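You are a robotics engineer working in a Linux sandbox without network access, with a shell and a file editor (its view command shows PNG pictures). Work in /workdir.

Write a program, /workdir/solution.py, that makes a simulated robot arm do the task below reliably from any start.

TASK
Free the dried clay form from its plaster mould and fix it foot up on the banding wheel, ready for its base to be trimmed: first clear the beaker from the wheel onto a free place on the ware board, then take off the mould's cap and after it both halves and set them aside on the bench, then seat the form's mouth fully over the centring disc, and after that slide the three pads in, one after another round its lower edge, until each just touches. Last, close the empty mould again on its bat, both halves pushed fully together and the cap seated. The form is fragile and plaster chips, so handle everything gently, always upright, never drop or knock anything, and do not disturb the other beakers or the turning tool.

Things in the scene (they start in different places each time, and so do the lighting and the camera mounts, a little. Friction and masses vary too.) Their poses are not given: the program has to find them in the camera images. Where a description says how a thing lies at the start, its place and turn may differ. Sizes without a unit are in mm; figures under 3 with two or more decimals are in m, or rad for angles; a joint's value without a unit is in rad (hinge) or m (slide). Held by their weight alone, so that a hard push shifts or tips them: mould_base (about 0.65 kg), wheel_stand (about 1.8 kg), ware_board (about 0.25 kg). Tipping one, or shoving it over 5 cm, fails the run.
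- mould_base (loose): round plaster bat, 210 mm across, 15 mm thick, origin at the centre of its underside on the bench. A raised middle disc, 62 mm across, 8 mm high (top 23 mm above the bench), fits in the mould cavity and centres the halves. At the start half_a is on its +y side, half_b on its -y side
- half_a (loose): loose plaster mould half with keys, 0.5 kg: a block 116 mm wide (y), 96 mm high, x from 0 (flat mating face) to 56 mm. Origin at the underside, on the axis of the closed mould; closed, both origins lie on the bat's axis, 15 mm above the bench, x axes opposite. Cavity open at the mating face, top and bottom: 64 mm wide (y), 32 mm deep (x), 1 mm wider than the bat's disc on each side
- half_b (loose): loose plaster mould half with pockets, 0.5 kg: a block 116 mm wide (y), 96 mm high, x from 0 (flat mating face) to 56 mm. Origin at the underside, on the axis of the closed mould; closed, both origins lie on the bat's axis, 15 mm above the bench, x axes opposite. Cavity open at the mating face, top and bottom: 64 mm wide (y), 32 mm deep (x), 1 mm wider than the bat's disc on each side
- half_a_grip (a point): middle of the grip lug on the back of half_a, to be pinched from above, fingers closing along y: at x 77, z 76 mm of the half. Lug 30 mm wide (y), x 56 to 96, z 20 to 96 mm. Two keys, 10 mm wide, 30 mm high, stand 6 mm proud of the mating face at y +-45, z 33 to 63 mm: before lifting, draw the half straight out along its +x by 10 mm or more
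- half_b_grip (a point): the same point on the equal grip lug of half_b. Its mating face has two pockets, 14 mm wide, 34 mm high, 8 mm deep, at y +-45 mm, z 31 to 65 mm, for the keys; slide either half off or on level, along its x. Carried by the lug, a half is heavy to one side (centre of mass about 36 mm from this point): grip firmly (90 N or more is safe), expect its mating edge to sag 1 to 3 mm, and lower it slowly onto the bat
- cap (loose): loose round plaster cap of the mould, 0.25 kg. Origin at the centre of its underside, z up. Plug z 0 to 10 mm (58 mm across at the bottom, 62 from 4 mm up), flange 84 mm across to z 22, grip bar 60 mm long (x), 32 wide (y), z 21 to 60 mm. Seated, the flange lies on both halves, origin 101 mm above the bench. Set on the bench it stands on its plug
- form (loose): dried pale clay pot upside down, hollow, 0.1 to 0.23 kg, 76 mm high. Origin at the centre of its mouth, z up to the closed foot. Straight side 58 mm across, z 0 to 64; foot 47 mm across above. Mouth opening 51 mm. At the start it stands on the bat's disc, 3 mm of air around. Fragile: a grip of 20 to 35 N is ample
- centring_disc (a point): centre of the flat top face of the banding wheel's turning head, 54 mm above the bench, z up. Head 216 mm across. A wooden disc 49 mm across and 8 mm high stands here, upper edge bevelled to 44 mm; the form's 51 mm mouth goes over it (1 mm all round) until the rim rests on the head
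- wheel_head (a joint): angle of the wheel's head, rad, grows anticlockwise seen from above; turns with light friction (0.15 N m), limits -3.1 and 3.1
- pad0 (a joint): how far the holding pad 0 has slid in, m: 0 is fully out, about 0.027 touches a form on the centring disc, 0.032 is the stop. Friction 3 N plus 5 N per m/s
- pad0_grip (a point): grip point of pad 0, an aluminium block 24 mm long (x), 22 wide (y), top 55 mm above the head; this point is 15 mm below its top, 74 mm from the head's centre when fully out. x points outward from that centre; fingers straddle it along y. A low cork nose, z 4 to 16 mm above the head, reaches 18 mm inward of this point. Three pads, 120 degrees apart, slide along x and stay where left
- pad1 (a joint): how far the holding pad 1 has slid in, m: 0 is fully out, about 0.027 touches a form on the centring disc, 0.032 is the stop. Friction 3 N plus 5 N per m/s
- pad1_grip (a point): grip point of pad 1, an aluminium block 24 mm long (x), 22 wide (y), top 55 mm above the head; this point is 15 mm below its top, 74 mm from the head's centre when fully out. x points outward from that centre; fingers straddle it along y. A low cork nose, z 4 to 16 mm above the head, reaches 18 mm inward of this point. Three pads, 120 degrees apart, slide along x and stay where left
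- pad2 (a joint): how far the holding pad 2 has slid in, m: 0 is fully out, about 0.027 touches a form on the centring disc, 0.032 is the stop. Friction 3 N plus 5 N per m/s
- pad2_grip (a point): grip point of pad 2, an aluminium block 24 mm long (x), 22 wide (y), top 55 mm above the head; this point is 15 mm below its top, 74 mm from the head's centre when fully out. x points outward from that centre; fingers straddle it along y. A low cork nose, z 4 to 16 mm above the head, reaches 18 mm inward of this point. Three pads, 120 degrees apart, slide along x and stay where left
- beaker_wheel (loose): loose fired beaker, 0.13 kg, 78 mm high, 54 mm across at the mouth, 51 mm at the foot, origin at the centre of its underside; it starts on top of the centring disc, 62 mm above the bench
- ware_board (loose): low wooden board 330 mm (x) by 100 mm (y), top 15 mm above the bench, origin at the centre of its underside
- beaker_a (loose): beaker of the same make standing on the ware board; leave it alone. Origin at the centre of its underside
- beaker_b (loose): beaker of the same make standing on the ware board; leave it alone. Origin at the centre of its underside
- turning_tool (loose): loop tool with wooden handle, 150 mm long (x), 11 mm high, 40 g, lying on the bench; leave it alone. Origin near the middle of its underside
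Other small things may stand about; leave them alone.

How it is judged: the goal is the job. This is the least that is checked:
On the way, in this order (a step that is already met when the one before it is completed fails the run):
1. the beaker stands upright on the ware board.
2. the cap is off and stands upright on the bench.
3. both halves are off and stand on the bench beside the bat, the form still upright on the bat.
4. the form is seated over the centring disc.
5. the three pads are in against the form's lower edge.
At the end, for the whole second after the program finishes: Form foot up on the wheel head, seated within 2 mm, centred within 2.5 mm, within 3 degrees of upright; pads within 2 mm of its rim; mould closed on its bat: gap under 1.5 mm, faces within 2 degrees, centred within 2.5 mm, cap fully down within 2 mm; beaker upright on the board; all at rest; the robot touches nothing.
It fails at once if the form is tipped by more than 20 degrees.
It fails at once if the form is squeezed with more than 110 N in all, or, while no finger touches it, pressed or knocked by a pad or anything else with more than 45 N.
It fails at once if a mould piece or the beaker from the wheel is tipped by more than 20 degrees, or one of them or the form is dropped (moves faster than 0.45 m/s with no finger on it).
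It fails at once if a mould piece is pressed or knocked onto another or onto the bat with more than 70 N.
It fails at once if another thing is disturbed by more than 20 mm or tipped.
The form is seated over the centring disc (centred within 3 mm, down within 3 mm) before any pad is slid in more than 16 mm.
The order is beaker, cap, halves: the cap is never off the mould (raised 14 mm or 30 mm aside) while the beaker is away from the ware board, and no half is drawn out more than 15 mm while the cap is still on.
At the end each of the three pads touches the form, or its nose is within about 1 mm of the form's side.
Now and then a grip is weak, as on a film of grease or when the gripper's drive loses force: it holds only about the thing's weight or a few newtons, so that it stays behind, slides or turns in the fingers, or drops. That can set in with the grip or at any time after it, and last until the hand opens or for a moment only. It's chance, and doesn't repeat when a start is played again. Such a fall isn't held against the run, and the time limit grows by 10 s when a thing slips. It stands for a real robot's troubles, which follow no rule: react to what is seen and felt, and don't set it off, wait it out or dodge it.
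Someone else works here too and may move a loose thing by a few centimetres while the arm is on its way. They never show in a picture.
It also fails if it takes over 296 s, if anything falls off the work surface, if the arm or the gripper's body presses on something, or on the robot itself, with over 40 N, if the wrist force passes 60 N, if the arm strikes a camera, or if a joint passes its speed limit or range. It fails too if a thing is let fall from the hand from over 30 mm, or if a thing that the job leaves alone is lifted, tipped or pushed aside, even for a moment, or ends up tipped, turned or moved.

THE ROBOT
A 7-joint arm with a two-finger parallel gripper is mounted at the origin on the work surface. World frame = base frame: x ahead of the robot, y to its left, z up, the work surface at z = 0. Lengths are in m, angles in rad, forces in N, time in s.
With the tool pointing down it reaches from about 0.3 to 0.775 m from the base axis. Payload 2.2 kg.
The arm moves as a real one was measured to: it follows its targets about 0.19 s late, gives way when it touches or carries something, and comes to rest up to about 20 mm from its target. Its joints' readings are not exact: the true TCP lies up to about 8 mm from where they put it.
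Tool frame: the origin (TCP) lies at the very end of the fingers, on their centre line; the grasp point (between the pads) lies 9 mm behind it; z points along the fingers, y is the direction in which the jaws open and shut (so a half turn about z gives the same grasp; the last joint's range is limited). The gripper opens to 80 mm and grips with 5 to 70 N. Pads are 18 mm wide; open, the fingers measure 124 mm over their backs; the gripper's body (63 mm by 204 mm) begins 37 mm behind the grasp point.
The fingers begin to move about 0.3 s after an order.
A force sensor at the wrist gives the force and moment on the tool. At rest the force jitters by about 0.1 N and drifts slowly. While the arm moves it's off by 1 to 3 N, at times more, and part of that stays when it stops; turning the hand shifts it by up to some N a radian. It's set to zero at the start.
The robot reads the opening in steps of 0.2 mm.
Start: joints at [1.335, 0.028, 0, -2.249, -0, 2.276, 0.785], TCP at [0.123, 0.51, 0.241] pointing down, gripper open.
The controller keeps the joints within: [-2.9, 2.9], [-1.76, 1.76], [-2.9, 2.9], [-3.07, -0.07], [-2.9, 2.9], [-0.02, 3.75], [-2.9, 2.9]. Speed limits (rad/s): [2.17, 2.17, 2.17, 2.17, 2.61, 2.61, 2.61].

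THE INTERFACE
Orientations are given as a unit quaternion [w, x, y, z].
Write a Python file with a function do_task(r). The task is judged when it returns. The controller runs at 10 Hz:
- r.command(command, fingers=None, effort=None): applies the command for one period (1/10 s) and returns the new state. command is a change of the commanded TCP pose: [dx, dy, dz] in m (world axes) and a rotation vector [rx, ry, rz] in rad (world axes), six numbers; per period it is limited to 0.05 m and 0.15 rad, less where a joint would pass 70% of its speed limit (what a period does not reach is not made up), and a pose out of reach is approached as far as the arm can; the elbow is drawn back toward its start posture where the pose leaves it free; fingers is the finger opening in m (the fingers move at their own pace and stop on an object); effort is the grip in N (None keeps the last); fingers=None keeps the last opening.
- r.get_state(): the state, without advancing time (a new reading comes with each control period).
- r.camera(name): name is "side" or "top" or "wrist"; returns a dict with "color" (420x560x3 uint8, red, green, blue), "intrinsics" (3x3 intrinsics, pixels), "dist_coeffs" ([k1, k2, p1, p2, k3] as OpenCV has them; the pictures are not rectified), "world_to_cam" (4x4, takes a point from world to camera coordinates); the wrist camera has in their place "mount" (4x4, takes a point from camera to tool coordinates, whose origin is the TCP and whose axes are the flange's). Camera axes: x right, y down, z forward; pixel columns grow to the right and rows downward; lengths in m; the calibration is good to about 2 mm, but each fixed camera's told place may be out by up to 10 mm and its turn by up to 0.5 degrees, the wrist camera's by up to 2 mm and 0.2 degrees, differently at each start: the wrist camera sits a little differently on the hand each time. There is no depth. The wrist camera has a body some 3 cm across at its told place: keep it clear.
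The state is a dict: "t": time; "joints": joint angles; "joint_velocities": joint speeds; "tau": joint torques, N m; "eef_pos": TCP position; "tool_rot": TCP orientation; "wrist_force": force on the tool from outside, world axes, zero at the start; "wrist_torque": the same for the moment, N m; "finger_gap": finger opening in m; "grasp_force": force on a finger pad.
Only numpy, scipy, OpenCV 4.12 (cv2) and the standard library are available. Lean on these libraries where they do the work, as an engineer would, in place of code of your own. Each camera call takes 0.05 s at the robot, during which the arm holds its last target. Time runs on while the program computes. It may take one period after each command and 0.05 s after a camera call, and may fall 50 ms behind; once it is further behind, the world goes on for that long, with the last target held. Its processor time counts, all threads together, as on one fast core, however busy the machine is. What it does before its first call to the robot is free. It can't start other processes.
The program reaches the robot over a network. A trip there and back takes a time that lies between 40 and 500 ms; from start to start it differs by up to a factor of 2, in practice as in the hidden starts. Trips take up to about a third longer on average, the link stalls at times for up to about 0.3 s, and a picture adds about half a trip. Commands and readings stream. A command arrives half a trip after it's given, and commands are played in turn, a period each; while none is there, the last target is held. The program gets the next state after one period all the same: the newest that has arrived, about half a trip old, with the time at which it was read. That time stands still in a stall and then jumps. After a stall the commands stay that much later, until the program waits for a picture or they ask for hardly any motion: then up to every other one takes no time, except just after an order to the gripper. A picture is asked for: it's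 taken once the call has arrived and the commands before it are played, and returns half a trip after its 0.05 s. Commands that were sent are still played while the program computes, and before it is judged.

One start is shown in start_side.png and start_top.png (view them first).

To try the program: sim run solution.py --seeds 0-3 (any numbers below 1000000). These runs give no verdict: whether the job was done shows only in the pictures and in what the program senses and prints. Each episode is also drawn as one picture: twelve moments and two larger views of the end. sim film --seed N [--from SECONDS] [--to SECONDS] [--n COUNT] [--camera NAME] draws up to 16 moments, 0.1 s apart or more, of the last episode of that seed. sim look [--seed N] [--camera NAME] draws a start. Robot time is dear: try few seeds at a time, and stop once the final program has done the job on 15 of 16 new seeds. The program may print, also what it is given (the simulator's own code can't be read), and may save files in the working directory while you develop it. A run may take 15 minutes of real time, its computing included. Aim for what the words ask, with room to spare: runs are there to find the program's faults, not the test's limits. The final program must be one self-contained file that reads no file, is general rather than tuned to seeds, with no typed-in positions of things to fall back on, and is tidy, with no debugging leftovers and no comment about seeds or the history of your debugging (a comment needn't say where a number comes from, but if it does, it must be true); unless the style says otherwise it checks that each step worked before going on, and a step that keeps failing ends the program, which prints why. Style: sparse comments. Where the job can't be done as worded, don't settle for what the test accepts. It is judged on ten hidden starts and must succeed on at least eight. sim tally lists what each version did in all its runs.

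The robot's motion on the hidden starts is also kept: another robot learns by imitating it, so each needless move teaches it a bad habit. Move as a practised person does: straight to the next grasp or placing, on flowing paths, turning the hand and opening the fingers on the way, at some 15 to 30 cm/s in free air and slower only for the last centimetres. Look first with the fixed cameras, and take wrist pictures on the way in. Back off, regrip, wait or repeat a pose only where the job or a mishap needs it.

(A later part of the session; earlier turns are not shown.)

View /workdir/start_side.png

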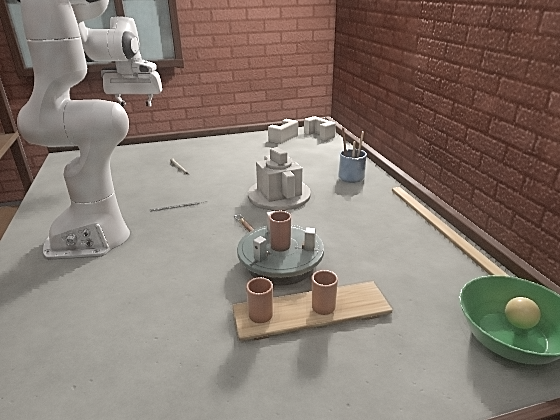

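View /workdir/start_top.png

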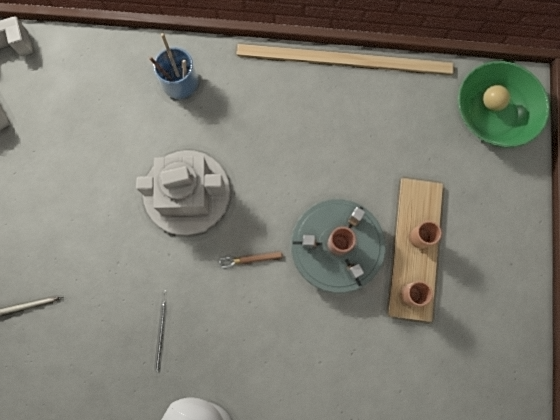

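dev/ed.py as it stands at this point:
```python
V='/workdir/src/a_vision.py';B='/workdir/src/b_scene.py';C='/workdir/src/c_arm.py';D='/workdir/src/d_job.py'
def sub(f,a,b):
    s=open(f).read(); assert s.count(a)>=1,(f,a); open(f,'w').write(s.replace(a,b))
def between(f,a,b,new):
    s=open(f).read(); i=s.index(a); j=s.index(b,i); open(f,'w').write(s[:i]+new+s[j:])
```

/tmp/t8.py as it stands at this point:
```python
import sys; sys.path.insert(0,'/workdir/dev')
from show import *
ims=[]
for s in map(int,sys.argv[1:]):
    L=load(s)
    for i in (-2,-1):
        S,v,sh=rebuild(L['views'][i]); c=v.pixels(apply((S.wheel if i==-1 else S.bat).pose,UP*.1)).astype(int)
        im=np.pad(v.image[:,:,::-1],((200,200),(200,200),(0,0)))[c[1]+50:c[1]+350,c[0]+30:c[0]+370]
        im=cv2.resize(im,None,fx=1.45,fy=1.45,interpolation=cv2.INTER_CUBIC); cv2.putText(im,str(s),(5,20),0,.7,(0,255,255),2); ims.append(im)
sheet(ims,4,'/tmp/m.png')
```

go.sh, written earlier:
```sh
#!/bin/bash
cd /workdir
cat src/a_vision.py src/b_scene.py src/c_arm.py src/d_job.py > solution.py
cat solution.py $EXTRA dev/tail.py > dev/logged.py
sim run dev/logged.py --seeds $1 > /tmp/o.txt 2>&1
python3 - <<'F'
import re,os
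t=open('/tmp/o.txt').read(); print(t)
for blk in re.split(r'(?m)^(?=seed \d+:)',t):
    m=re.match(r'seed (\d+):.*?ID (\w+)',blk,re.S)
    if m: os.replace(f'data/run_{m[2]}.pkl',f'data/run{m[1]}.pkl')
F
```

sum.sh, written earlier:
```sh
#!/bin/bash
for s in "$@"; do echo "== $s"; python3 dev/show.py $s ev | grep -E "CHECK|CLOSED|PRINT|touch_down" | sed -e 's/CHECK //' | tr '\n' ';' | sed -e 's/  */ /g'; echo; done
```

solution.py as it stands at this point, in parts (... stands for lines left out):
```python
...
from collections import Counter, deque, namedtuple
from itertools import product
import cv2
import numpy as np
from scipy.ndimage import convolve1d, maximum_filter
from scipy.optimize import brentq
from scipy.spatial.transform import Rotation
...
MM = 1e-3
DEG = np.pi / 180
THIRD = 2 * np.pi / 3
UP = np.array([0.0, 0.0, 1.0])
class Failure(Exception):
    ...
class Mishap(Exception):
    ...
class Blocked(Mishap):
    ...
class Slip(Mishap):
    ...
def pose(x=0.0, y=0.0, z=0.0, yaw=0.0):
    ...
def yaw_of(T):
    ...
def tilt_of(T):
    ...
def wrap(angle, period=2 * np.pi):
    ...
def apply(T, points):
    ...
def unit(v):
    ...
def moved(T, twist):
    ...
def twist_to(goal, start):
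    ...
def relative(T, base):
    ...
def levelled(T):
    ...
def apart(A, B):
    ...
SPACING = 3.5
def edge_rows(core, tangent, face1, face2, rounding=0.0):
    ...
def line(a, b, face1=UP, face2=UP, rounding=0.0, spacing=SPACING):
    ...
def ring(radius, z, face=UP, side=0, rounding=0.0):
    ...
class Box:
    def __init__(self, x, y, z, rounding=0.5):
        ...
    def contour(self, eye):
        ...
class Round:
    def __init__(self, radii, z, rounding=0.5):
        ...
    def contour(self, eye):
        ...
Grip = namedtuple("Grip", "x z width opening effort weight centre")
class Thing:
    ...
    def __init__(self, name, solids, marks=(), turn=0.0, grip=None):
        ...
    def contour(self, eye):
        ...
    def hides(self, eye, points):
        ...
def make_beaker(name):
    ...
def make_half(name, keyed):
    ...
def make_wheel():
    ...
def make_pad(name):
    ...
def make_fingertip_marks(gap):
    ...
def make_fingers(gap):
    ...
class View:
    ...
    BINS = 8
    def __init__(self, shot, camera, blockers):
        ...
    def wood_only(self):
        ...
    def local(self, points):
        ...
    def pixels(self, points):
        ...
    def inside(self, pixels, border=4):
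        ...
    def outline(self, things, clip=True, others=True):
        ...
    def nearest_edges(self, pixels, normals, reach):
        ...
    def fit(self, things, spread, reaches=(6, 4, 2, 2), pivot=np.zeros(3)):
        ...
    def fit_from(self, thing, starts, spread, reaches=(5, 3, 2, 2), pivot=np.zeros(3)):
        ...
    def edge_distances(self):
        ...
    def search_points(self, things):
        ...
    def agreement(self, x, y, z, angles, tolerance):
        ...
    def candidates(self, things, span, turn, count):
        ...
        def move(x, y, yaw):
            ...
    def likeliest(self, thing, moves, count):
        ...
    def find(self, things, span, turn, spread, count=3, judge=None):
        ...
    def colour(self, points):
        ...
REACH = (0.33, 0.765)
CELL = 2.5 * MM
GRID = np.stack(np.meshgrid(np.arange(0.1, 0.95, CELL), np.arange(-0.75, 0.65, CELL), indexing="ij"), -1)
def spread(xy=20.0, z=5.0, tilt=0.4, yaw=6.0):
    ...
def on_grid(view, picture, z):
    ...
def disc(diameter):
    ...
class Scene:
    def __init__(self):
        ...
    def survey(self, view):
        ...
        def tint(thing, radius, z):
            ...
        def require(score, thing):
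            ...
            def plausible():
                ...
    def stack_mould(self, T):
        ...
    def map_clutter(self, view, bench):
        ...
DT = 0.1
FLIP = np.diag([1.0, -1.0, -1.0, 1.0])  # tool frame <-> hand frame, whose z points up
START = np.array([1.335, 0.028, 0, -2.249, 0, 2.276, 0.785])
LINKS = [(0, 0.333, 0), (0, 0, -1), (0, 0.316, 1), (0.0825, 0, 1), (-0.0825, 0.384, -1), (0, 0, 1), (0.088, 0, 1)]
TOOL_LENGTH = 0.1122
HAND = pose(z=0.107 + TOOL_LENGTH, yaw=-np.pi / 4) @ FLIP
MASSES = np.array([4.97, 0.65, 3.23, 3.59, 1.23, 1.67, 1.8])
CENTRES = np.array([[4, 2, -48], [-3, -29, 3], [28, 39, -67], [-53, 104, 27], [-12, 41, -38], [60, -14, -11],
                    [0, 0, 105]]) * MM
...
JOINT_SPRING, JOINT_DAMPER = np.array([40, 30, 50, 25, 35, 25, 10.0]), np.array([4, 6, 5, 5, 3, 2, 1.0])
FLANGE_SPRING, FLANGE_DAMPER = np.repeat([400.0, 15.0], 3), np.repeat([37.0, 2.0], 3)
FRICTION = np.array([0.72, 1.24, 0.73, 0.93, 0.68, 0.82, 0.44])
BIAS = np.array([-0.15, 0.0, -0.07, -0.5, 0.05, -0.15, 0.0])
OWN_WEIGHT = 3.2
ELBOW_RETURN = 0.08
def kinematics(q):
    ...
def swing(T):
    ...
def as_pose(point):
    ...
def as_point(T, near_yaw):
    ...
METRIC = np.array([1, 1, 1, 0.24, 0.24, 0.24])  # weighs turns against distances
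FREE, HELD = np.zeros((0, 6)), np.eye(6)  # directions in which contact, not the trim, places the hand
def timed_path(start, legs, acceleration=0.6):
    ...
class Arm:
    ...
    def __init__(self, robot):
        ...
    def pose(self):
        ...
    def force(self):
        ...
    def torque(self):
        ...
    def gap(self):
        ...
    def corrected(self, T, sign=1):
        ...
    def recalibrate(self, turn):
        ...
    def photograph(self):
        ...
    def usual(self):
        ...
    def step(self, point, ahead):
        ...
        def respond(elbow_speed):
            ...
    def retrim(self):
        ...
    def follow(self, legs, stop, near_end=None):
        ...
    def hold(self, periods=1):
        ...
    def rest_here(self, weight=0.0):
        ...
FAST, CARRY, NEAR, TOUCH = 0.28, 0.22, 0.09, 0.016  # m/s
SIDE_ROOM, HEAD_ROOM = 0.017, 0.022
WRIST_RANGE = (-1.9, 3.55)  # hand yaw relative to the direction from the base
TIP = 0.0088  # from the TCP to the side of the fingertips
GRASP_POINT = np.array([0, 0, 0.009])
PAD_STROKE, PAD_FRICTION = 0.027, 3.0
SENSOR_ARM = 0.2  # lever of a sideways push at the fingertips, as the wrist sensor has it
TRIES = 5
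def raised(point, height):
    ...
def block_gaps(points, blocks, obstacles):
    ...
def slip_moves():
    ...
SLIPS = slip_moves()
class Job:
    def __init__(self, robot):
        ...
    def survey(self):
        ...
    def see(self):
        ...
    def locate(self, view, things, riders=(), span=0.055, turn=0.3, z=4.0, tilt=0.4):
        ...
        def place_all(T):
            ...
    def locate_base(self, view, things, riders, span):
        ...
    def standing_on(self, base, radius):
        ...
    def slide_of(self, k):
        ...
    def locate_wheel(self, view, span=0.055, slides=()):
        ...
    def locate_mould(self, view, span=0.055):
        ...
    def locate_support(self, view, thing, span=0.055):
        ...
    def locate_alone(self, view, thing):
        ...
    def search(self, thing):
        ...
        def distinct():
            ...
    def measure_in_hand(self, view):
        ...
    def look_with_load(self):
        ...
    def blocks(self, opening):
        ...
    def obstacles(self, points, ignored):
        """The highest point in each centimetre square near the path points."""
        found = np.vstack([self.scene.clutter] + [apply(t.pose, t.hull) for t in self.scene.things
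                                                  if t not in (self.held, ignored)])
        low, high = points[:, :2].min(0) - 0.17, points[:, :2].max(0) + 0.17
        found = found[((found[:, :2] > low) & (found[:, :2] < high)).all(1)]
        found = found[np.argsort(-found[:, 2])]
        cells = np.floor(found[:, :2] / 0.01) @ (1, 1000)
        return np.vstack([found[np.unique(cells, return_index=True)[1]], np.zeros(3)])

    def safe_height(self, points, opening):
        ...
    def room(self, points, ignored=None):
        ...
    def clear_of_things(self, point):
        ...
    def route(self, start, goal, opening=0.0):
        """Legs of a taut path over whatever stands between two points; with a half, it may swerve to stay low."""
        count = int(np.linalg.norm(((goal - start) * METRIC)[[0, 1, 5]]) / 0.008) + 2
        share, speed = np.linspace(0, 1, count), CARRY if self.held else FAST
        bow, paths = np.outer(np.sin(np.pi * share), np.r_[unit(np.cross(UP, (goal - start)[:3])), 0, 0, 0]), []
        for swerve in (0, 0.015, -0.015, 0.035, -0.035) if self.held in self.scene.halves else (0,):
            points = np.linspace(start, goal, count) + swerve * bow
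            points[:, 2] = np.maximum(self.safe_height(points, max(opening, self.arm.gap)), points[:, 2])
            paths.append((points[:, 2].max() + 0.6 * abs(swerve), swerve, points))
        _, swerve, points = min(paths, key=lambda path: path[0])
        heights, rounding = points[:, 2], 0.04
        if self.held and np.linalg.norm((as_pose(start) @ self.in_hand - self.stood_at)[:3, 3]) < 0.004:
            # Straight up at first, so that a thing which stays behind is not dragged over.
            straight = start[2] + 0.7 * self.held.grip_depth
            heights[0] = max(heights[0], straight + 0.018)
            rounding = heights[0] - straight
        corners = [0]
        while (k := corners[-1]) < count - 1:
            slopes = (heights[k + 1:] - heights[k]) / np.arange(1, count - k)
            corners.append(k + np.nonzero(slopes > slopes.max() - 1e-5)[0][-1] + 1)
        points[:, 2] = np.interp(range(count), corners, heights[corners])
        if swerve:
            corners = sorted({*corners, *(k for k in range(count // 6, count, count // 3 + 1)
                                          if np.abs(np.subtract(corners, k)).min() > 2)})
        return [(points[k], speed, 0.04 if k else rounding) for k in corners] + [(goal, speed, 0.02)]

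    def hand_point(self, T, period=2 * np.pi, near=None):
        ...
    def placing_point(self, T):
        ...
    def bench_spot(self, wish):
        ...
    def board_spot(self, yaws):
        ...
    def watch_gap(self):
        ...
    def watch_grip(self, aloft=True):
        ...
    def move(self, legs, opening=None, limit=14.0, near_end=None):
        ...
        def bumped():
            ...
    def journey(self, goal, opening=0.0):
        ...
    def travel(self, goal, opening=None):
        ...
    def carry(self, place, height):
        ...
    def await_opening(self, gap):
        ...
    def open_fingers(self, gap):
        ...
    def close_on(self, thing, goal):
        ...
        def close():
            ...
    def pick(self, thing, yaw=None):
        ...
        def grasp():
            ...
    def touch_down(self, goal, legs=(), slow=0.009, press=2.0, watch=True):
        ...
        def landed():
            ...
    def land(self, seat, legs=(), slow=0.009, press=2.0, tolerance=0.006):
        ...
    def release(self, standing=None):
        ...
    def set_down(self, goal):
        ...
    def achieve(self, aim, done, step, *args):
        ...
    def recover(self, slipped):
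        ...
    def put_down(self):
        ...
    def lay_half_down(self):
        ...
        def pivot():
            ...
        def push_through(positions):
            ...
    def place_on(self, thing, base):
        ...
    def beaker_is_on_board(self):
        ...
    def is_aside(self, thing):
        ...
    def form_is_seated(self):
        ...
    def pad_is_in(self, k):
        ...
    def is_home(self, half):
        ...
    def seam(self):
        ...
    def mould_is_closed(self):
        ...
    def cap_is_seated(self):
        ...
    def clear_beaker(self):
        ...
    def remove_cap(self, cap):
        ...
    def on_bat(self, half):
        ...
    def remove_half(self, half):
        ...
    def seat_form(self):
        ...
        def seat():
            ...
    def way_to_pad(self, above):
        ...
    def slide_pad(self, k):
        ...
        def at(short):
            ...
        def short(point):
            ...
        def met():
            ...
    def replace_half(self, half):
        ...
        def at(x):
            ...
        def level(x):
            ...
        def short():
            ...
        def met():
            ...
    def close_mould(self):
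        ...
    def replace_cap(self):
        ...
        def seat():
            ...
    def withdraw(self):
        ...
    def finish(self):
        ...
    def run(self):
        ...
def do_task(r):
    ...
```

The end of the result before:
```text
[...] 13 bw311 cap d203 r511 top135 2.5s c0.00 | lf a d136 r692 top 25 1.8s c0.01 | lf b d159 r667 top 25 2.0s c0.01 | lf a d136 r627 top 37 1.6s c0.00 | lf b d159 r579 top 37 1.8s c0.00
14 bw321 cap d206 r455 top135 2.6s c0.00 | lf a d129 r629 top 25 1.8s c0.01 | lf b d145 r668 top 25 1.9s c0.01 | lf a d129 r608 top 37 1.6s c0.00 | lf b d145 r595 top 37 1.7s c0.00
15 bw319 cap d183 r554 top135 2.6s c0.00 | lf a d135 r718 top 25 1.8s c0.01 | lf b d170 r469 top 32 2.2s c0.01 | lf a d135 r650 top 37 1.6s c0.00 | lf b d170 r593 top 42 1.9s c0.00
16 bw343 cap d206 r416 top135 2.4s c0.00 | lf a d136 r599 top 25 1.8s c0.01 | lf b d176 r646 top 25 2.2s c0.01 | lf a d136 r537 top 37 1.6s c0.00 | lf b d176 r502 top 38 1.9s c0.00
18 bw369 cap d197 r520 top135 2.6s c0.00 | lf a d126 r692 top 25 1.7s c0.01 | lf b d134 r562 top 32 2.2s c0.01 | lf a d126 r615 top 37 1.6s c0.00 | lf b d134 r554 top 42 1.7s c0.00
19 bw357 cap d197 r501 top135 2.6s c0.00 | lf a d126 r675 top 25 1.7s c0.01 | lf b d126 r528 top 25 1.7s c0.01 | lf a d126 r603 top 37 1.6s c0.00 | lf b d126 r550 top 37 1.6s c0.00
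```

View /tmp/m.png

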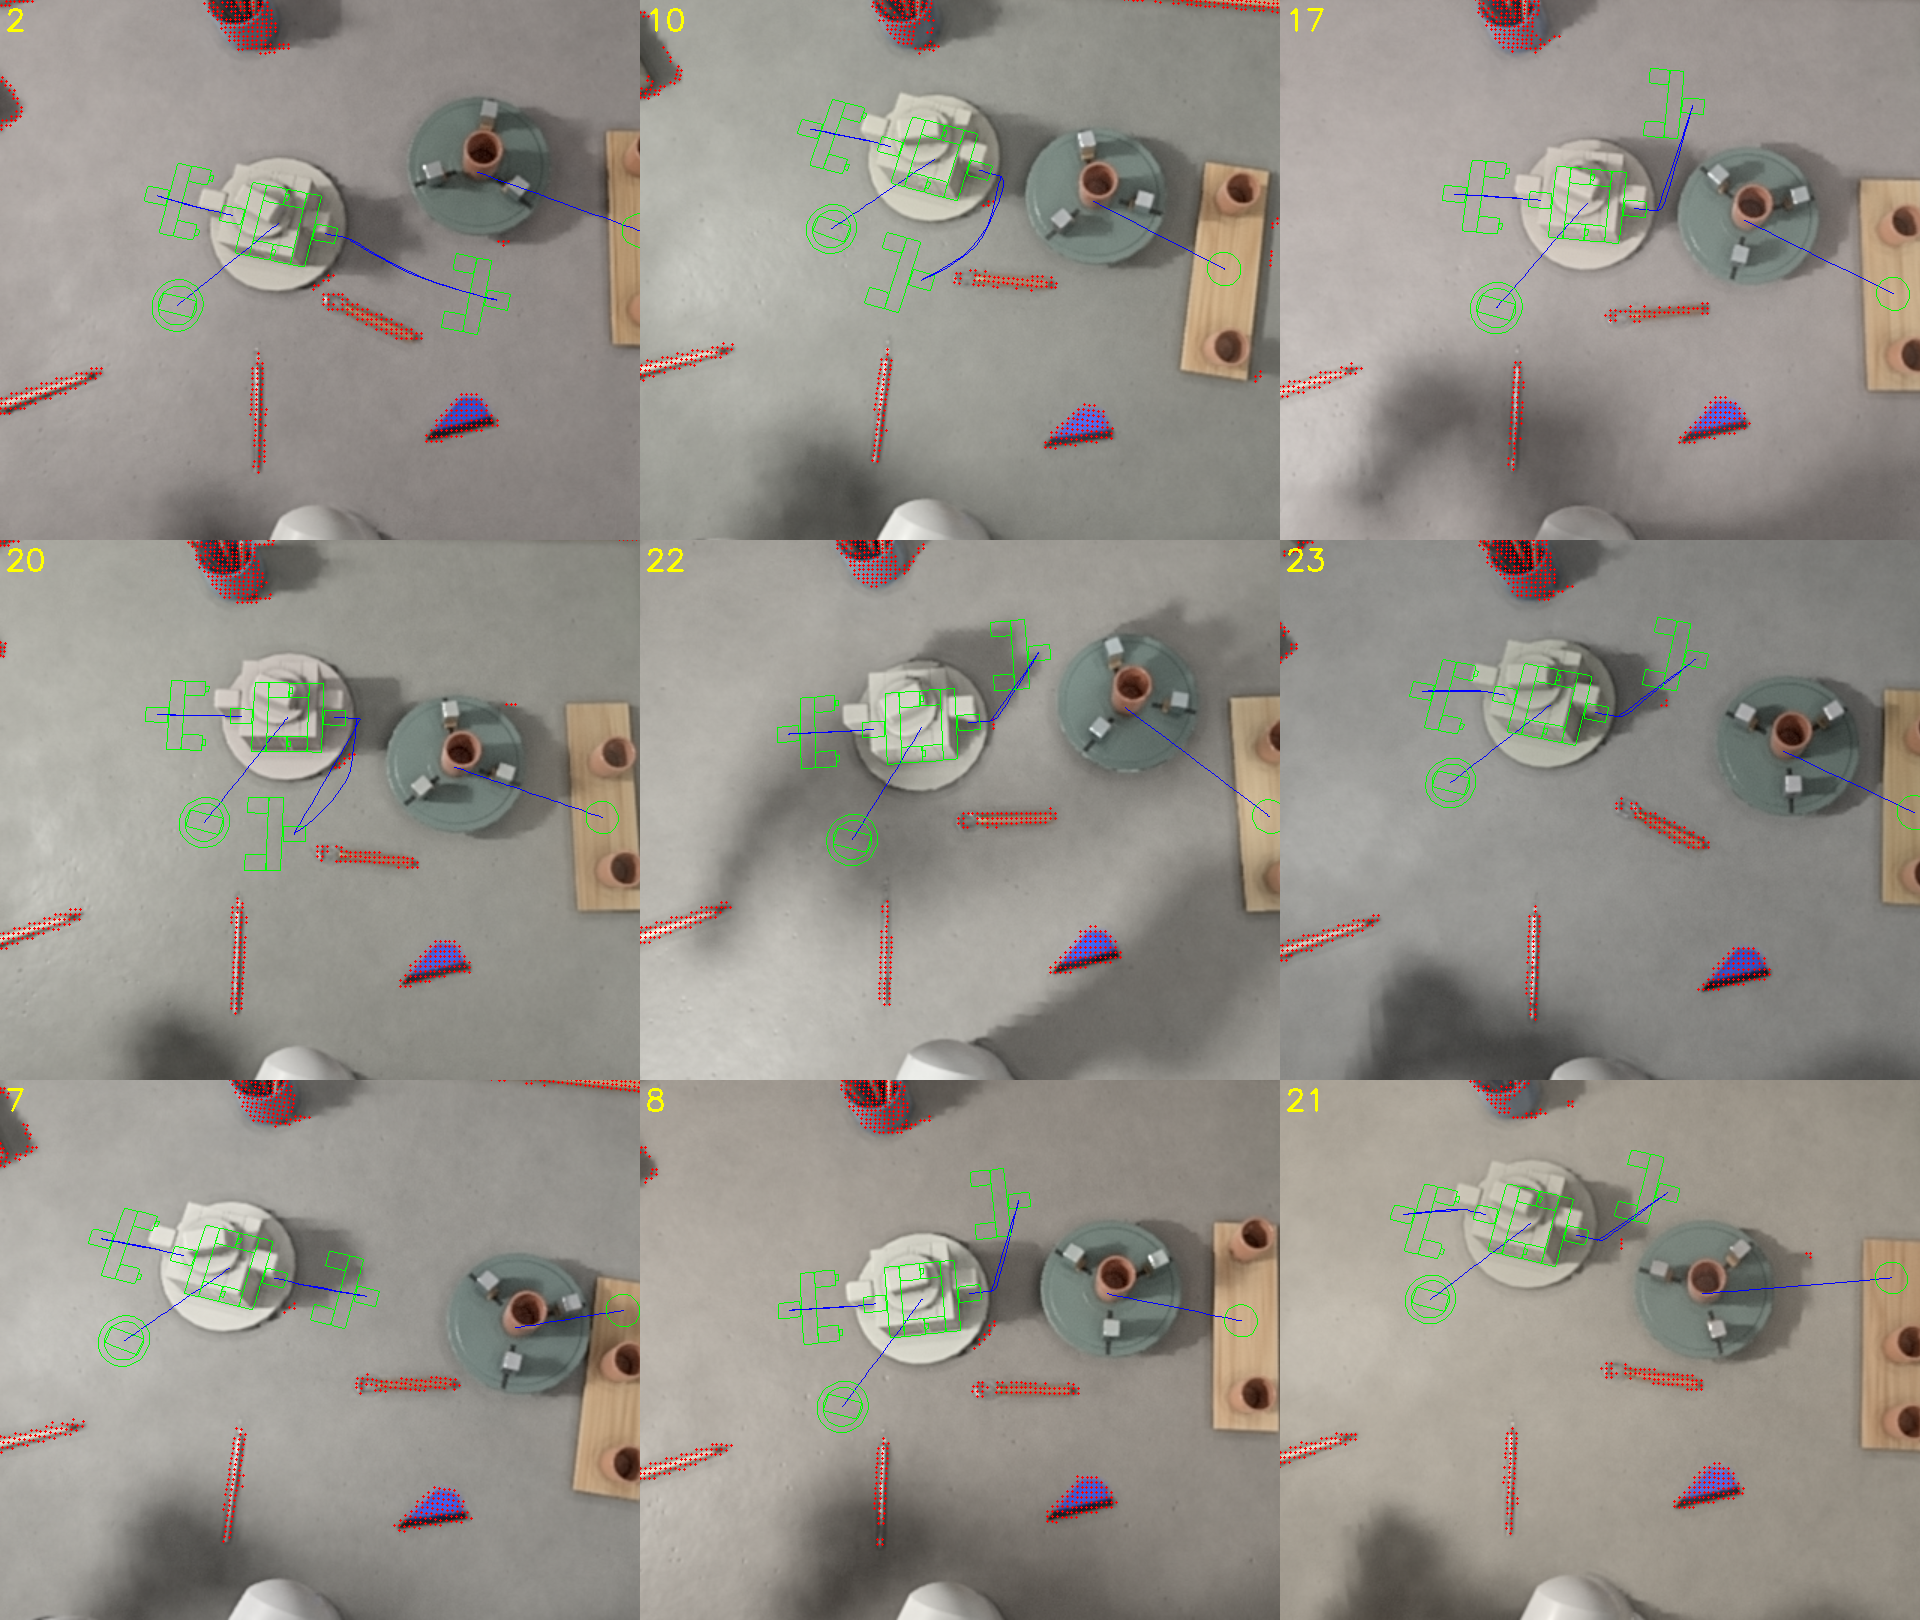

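```bash
cd /workdir && python3 - <<'E'
import sys; sys.path.insert(0,'dev')
from ed import *
sub(D,"for swerve in (0, 0.015, -0.015, 0.035, -0.035) if","for swerve in np.array([0, 15, -15, 32, -32, 50, -50]) * MM if")
sub(D,'''            corners = sorted({*corners, *(k for k in range(count // 6, count, count // 3 + 1)
                                          if np.abs(np.subtract(corners, k)).min() > 2)})
''','''            corners = sorted(corners + [k for k in range(0, count, 4) if np.abs(np.subtract(corners, k)).min() > 1])
''')
sub(D,"The highest point in each centimetre square near","The highest point in each small square near")
sub(D,"np.floor(found[:, :2] / 0.01)","np.floor(found[:, :2] / 0.005)")
E
cat src/a_vision.py src/b_scene.py src/c_arm.py src/d_job.py > solution.py; python3 dev/plan.py | cut -c1-9,45-200;  dev/go.sh 10,20,100,101 | grep -v drawn; dev/sum.sh 10 20 100 101; python3 /tmp/t8.py 10 20 100 101
```

View /tmp/m.png

```text
 0 bw334 f a d126 r650 top 25 1.7s c0.01 | lf b d162 r624 top 25 2.1s c0.01 | lf a d126 r579 top 37 1.6s c0.01 | lf b d162 r530 top 37 1.8s c0.01
 1 bw457 f a d130 r644 top 25 1.8s c0.01 | lf b d126 r636 top 25 1.7s c0.01 | lf a d130 r623 top 37 1.6s c0.01 | lf b d126 r611 top 37 1.6s c0.01
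 2 bw322 f a d130 r637 top 25 1.8s c0.01 | lf b d286 r451 top 32 2.6s c0.02 | lf a d130 r548 top 37 1.6s c0.01 | lf b d286 r489 top 42 2.3s c0.01
 3 bw348 f a d136 r575 top 25 1.8s c0.01 | lf b d186 r643 top 32 2.3s c0.01 | lf a d136 r517 top 37 1.6s c0.01 | lf b d186 r491 top 42 2.0s c0.01
 4 bw319 f a d126 r636 top 25 1.7s c0.01 | lf b d225 r332 top 32 2.5s c0.02 | lf a d126 r560 top 37 1.6s c0.01 | lf b d225 r504 top 42 2.1s c0.01
 5 bw322 f a d136 r658 top 25 1.8s c0.01 | lf b d173 r637 top 32 2.2s c0.01 | lf a d136 r585 top 37 1.6s c0.01 | lf b d173 r530 top 42 1.9s c0.01
 6 bw363 f a d136 r626 top 25 1.8s c0.01 | lf b d136 r542 top 25 1.8s c0.01 | lf a d136 r567 top 37 1.6s c0.01 | lf b d136 r534 top 37 1.6s c0.01
 7 bw459 f a d136 r682 top 25 1.8s c0.01 | lf b d148 r517 top 32 2.0s c0.01 | lf a d136 r603 top 37 1.6s c0.01 | lf b d148 r538 top 42 1.7s c0.01
 8 bw296 f a d136 r561 top 25 1.8s c0.01 | lf b d174 r681 top 32 2.2s c0.01 | lf a d136 r520 top 37 1.6s c0.01 | lf b d174 r519 top 43 1.9s c0.01
 9 bw297 f a d136 r642 top 25 1.8s c0.01 | lf b d150 r684 top 25 1.9s c0.01 | lf a d136 r600 top 37 1.6s c0.01 | lf b d150 r593 top 37 1.7s c0.01
10 bw266 f a d136 r697 top 25 1.8s c0.01 | lf b d198 r409 top 44 2.7s c0.02 | lf a d136 r633 top 37 1.6s c0.01 | lf b d198 r585 top 43 2.2s c0.01
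11 bw328 f a d126 r579 top 25 1.7s c0.01 | lf b d195 r627 top 32 2.4s c0.02 | lf a d126 r502 top 37 1.6s c0.01 | lf b d195 r449 top 43 2.0s c0.01
12 bw386 f a d136 r712 top 25 1.8s c0.01 | lf b d136 r536 top 25 1.8s c0.01 | lf a d136 r632 top 37 1.6s c0.01 | lf b d136 r563 top 37 1.6s c0.01
13 bw311 f a d136 r692 top 25 1.8s c0.01 | lf b d166 r679 top 25 2.1s c0.01 | lf a d136 r627 top 37 1.6s c0.01 | lf b d166 r579 top 37 1.8s c0.01
14 bw321 f a d129 r629 top 25 1.8s c0.01 | lf b d145 r668 top 25 1.9s c0.01 | lf a d129 r608 top 37 1.6s c0.01 | lf b d145 r595 top 37 1.7s c0.01
15 bw319 f a d135 r718 top 25 1.8s c0.01 | lf b d170 r469 top 32 2.2s c0.01 | lf a d135 r650 top 37 1.6s c0.01 | lf b d170 r593 top 42 1.9s c0.01
16 bw343 f a d136 r599 top 25 1.8s c0.01 | lf b d176 r646 top 25 2.2s c0.01 | lf a d136 r537 top 37 1.6s c0.01 | lf b d176 r502 top 38 1.9s c0.01
17 bw251 f a d136 r587 top 25 1.8s c0.01 | lf b d190 r701 top 44 2.5s c0.01 | lf a d136 r539 top 37 1.6s c0.01 | lf b d190 r519 top 54 2.0s c0.01
18 bw369 f a d126 r692 top 25 1.7s c0.01 | lf b d134 r562 top 32 1.9s c0.01 | lf a d126 r615 top 37 1.6s c0.01 | lf b d134 r554 top 42 1.8s c0.01
19 bw357 f a d126 r675 top 25 1.7s c0.01 | lf b d130 r516 top 25 1.8s c0.01 | lf a d126 r603 top 37 1.6s c0.01 | lf b d130 r550 top 37 1.6s c0.01
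20 bw281 f a d136 r644 top 25 1.8s c0.01 | lf b d401 r440 top120 3.4s c0.04 | lf a d136 r601 top 37 1.6s c0.01 | lf b d401 r588 top130 3.4s c0.02
21 bw300 f a d134 r715 top 25 1.8s c0.01 | lf b d164 r689 top 32 2.1s c0.01 | lf a d134 r667 top 37 1.6s c0.01 | lf b d164 r609 top 42 1.8s c0.01
22 bw324 f a d136 r608 top 25 1.8s c0.01 | lf b d160 r677 top 32 2.1s c0.01 | lf a d136 r563 top 37 1.6s c0.00 | lf b d160 r553 top 42 1.8s c0.01
23 bw378 f a d134 r710 top 25 1.8s c0.01 | lf b d168 r706 top 25 2.1s c0.01 | lf a d134 r654 top 37 1.6s c0.01 | lf b d168 r599 top 37 1.8s c0.01
seed 10: ran (103.23 s, 4.16 s of it while the program computed)
  peaks (forces smoothed over 0.04 s; joint_speed as a share of its limit): {'wrist_N': 6.18, 'joint_speed': 0.43}
  printed:
    26.1 Mishap: the grip on the half a has gone weak.
    99.2 Done. As seen: form 0.6 mm off centre, mould 1.2 mm off centre, seam 0.4 mm and 0.9 degrees.
    job time 99.2
    FINAL gap 0.4 lat 0.5 ang -0.9 off a 1.2 b 0.8 cap dz -1.2
    AUDIT form off 1.0 dz 0.6 tilt 0.3 pad gaps [0.7, -0.4, -0.4]
    ID 7dd01e
seed 20: ran (119.86 s, 4.25 s of it while the program computed)
  peaks (forces smoothed over 0.04 s; joint_speed as a share of its limit): {'wrist_N': 7.02, 'joint_speed': 0.39}
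  printed:
    8.4 Mishap: the grip on the beaker has gone weak.
    78.3 Mishap: the half a does not hang freely.
    115.6 Done. As seen: form 1.4 mm off centre, mould 1.3 mm off centre, seam 0.3 mm and 0.3 degrees.
    job time 115.6
    FINAL gap 0.3 lat -0.0 ang 0.3 off a 1.3 b 1.0 cap dz -1.0
    AUDIT form off 1.1 dz -1.5 tilt 0.6 pad gaps [-1.0, 1.9, -0.6]
    ID ab2efb
seed 100: ran (103.3 s, 3.98 s of it while the program computed)
  peaks (forces smoothed over 0.04 s; joint_speed as a share of its limit): {'wrist_N': 6.68, 'joint_speed': 0.42}
  printed:
    74.8 Mishap: the grip on the half b has gone weak.
    81.0 Mishap: the bat is not seen where it should be.
    99.0 Done. As seen: form 0.3 mm off centre, mould 2.6 mm off centre, seam 0.0 mm and 0.4 degrees.
    job time 99.0
    FINAL gap 0.0 lat 1.4 ang 0.4 off a 2.3 b 2.6 cap dz -0.0
    AUDIT form off 1.0 dz 0.2 tilt 0.6 pad gaps [1.6, 0.1, -0.9]
    ID 9dc5d3
seed 101: ran (99.68 s, 3.9 s of it while the program computed)
  peaks (forces smoothed over 0.04 s; joint_speed as a share of its limit): {'wrist_N': 6.56, 'joint_speed': 0.41}
  printed:
    26.2 Mishap: the grip on the half a has gone weak.
    95.4 Done. As seen: form 0.5 mm off centre, mould 1.3 mm off centre, seam 0.9 mm and 0.3 degrees.
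    job time 95.4
    FINAL gap 0.9 lat 0.0 ang -0.3 off a 1.3 b 0.5 cap dz -0.7
    AUDIT form off 1.8 dz 1.5 tilt 0.3 pad gaps [0.8, -0.6, 1.0]
    ID ebc3ab
4 run

== 10
11.7 touch_down -> 0.9 mm;12.4 beaker_is_on_board beaker [ 1.4 -0.6 16.3] tilt 0.1;21.0 touch_down -> -2.1 mm;21.6 is_aside cap [101.5 149.6 -1. ] tilt 0.2;26.1 PRINT Mishap: the grip on the half a has gone weak.;27.2 is_aside half a [-0.1 -0.4 15. ] tilt 0.0;32.7 touch_down -> 1.7 mm;33.5 is_aside half a [130. -21.3 1.4] tilt 0.4;41.0 touch_down -> 0.0 mm;41.7 is_aside half b [ -1.4 222.8 -1.2] tilt 0.5;52.2 touch_down -> 2.3 mm;52.8 form_is_seated form [ 0.4 -0.4 56.1] tilt 0.3;56.4 pad 0 from 0.3: short -0.0 lat 0.1 z -2.2;60.4 pad 2 from 6.5: short 0.0 lat -0.7 z -0.3;64.2 pad 1 from 0.1: short 0.6 lat 0.4 z -1.6;72.8 touch_down -> 0.1 mm;84.2 touch_down -> 0.3 mm;87.7 CLOSED? gap -0.0 lat -0.2 ang 0.7 a [ 0.2 0.4 14.8] b [ 0.2 0.2 15.2];87.7 CLOSED? gap -0.0 lat -0.2 ang 0.7 a [ 0.2 0.4 14.8] b [ 0.2 0.2 15.2];96.5 touch_down -> -0.7 mm;97.2 cap_is_seated cap [-0.2 -0.2 99.7] tilt 0.4;97.2 CLOSED? gap -0.4 lat 1.4 ang 0.1 a [ 0.5 -0.7 15.1] b [ 0.9 0.7 15. ];97.2 cap_is_seated cap [-0.2 -0.2 99.7] tilt 0.4;99.2 CLOSED? gap 0.4 lat 0.5 ang -0.9 a [ 1.1 -0.2 14.9] b [ 0.8 0.2 15.1];99.2 cap_is_seated cap [ 0.4 0.1 99.7] tilt 0.3;99.2 PRINT Done. As seen: form 0.6 mm off centre, mould 1.2 mm off centre, seam 0.4 mm and 0.9 degrees.;
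== 20
8.4 PRINT Mishap: the grip on the beaker has gone weak.;11.2 touch_down -> -7.5 mm;11.9 beaker_is_on_board beaker [ 66.7 236.4 63.1] tilt 0.2;20.0 touch_down -> 1.2 mm;20.7 beaker_is_on_board beaker [-22.8 -1.5 16.6] tilt 0.1;29.6 touch_down -> -2.9 mm;30.4 is_aside cap [113.3 172.1 -2.4] tilt 0.4;37.3 touch_down -> 0.0 mm;38.2 is_aside half a [137.1 -1.6 0.9] tilt 0.3;46.6 touch_down -> -0.3 mm;47.4 is_aside half b [-289. 276.1 -0.7] tilt 0.6;59.2 touch_down -> 1.1 mm;59.9 form_is_seated form [ 1.2 -0.8 55.1] tilt 0.3;63.4 pad 0 from 1.6: short 0.2 lat 0.4 z -1.4;67.5 pad 2 from 1.0: short 0.6 lat -0.1 z -0.8;71.3 pad 1 from 1.8: short 0.2 lat 0.5 z -1.3;78.3 PRINT Mishap: the half a does not hang freely.;79.9 touch_down -> 2.1 mm;100.3 touch_down -> 0.4 mm;103.8 CLOSED? gap 0.2 lat 0.6 ang -0.0 a [ 0.8 -0.2 15.7] b [ 0.6 0.4 15.3];103.8 CLOSED? gap 0.2 lat 0.6 ang -0.0 a [ 0.8 -0.2 15.7] b [ 0.6 0.4 15.3];113.1 touch_down -> -0.7 mm;113.8 cap_is_seated cap [ 0.3 -0.5 99.9] tilt 0.3;113.8 CLOSED? gap 0.1 lat 0.3 ang 0.1 a [ 0.8 0.1 15.1] b [ 0.7 0.3 15.3];113.8 cap_is_seated cap [ 0.3 -0.5 99.9] tilt 0.3;115.6 CLOSED? gap 0.3 lat -0.0 ang 0.3 a [ 1.3 0.1 14.9] b [ 1. 0.1 15. ];115.6 cap_is_seated cap [ 0.8 -0.8 99.9] tilt 0.2;115.6 PRINT Done. As seen: form 1.4 mm off centre, mould 1.3 mm off centre, seam 0.3 mm and 0.3 degrees.;
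== 100
11.7 touch_down -> 1.1 mm;12.3 beaker_is_on_board beaker [ 0.8 -1.3 16.4] tilt 0.6;20.8 touch_down -> -2.3 mm;21.5 is_aside cap [117.6 148.9 -0.3] tilt 0.4;27.5 touch_down -> 5.6 mm;28.2 is_aside half a [132.1 -6.6 5.6] tilt 0.6;34.9 touch_down -> -0.0 mm;35.6 is_aside half b [-127.8 17.3 -0.5] tilt 0.3;46.1 touch_down -> 1.6 mm;46.8 form_is_seated form [ 0.1 -0.3 55.4] tilt 0.7;50.3 pad 0 from 2.8: short 0.5 lat 0.3 z -0.9;54.4 pad 2 from 1.5: short -0.3 lat 0.5 z -1.6;58.3 pad 1 from 2.2: short 0.8 lat 1.1 z -0.8;67.2 touch_down -> 0.6 mm;74.8 PRINT Mishap: the grip on the half b has gone weak.;75.9 CLOSED? gap 127.2 lat 19.5 ang 1.1 a [-2.2 -0.7 15.1] b [-129.1 20.7 -0.4];81.0 PRINT Mishap: the bat is not seen where it should be.;81.3 CLOSED? gap 32.3 lat -0.3 ang 0.1 a [-2.2 -0.7 15.1] b [1000. 1000. 1000.];83.9 touch_down -> 0.3 mm;87.9 CLOSED? gap 0.0 lat 0.4 ang -0.4 a [ 1.4 0.1 15.1] b [ 1.4 0.5 15.2];87.9 CLOSED? gap 0.0 lat 0.4 ang -0.4 a [ 1.4 0.1 15.1] b [ 1.4 0.5 15.2];96.6 touch_down -> 0.1 mm;97.3 cap_is_seated cap [1.000e-01 0.000e+00 1.009e+02] tilt 0.4;97.3 CLOSED? gap 0.2 lat 0.7 ang 0.2 a [ 1.5 -0.2 15. ] b [ 1.3 0.5 15. ];97.3 cap_is_seated cap [1.000e-01 0.000e+00 1.009e+02] tilt 0.4;99.0 CLOSED? gap 0.0 lat 1.4 ang 0.4 a [ 2.3 -0.2 14.9] b [ 2.3 1.2 15. ];99.0 cap_is_seated cap [ 0.8 0.6 100.9] tilt 0.3;99.0 PRINT Done. As seen: form 0.3 mm off centre, mould 2.6 mm off centre, seam 0.0 mm and 0.4 degrees.;
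== 101
11.6 touch_down -> 2.4 mm;12.2 beaker_is_on_board beaker [-26.6 -1. 18.2] tilt 0.3;21.1 touch_down -> -3.3 mm;21.7 is_aside cap [127.6 171.7 -2.1] tilt 0.3;26.2 PRINT Mishap: the grip on the half a has gone weak.;27.1 is_aside half a [-0.4 -1.5 15. ] tilt 0.0;32.5 touch_down -> 0.9 mm;33.2 is_aside half a [137.9 -4. 1.6] tilt 0.2;39.6 touch_down -> 5.8 mm;40.2 is_aside half b [-141.4 -46.3 3.6] tilt 2.5;50.4 touch_down -> 2.4 mm;51.0 form_is_seated form [-0.5 -0.1 56.2] tilt 0.3;54.5 pad 0 from 2.9: short -0.6 lat 0.3 z -0.6;58.2 pad 2 from 1.7: short 1.3 lat -0.6 z -0.4;62.0 pad 1 from 1.8: short -0.1 lat 0.9 z -1.4;70.7 touch_down -> 0.3 mm;81.0 touch_down -> 0.5 mm;84.2 CLOSED? gap 0.4 lat 0.4 ang -0.2 a [ 0.7 -0.3 16.1] b [ 0.3 0. 15.4];84.2 CLOSED? gap 0.4 lat 0.4 ang -0.2 a [ 0.7 -0.3 16.1] b [ 0.3 0. 15.4];93.0 touch_down -> -0.4 mm;93.6 cap_is_seated cap [ -1.5 -0.9 100.2] tilt 0.4;93.6 CLOSED? gap 0.3 lat -0.7 ang -0.6 a [ 0.6 -0.3 15.1] b [ 0.3 -1. 15. ];93.6 cap_is_seated cap [ -1.5 -0.9 100.2] tilt 0.4;95.4 CLOSED? gap 0.9 lat 0.0 ang -0.3 a [ 1.3 -0.3 14.9] b [ 0.4 -0.3 15.1];95.4 cap_is_seated cap [ -1.1 -0.7 100.2] tilt 0.4;95.4 PRINT Done. As seen: form 0.5 mm off centre, mould 1.3 mm off centre, seam 0.9 mm and 0.3 degrees.;
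```

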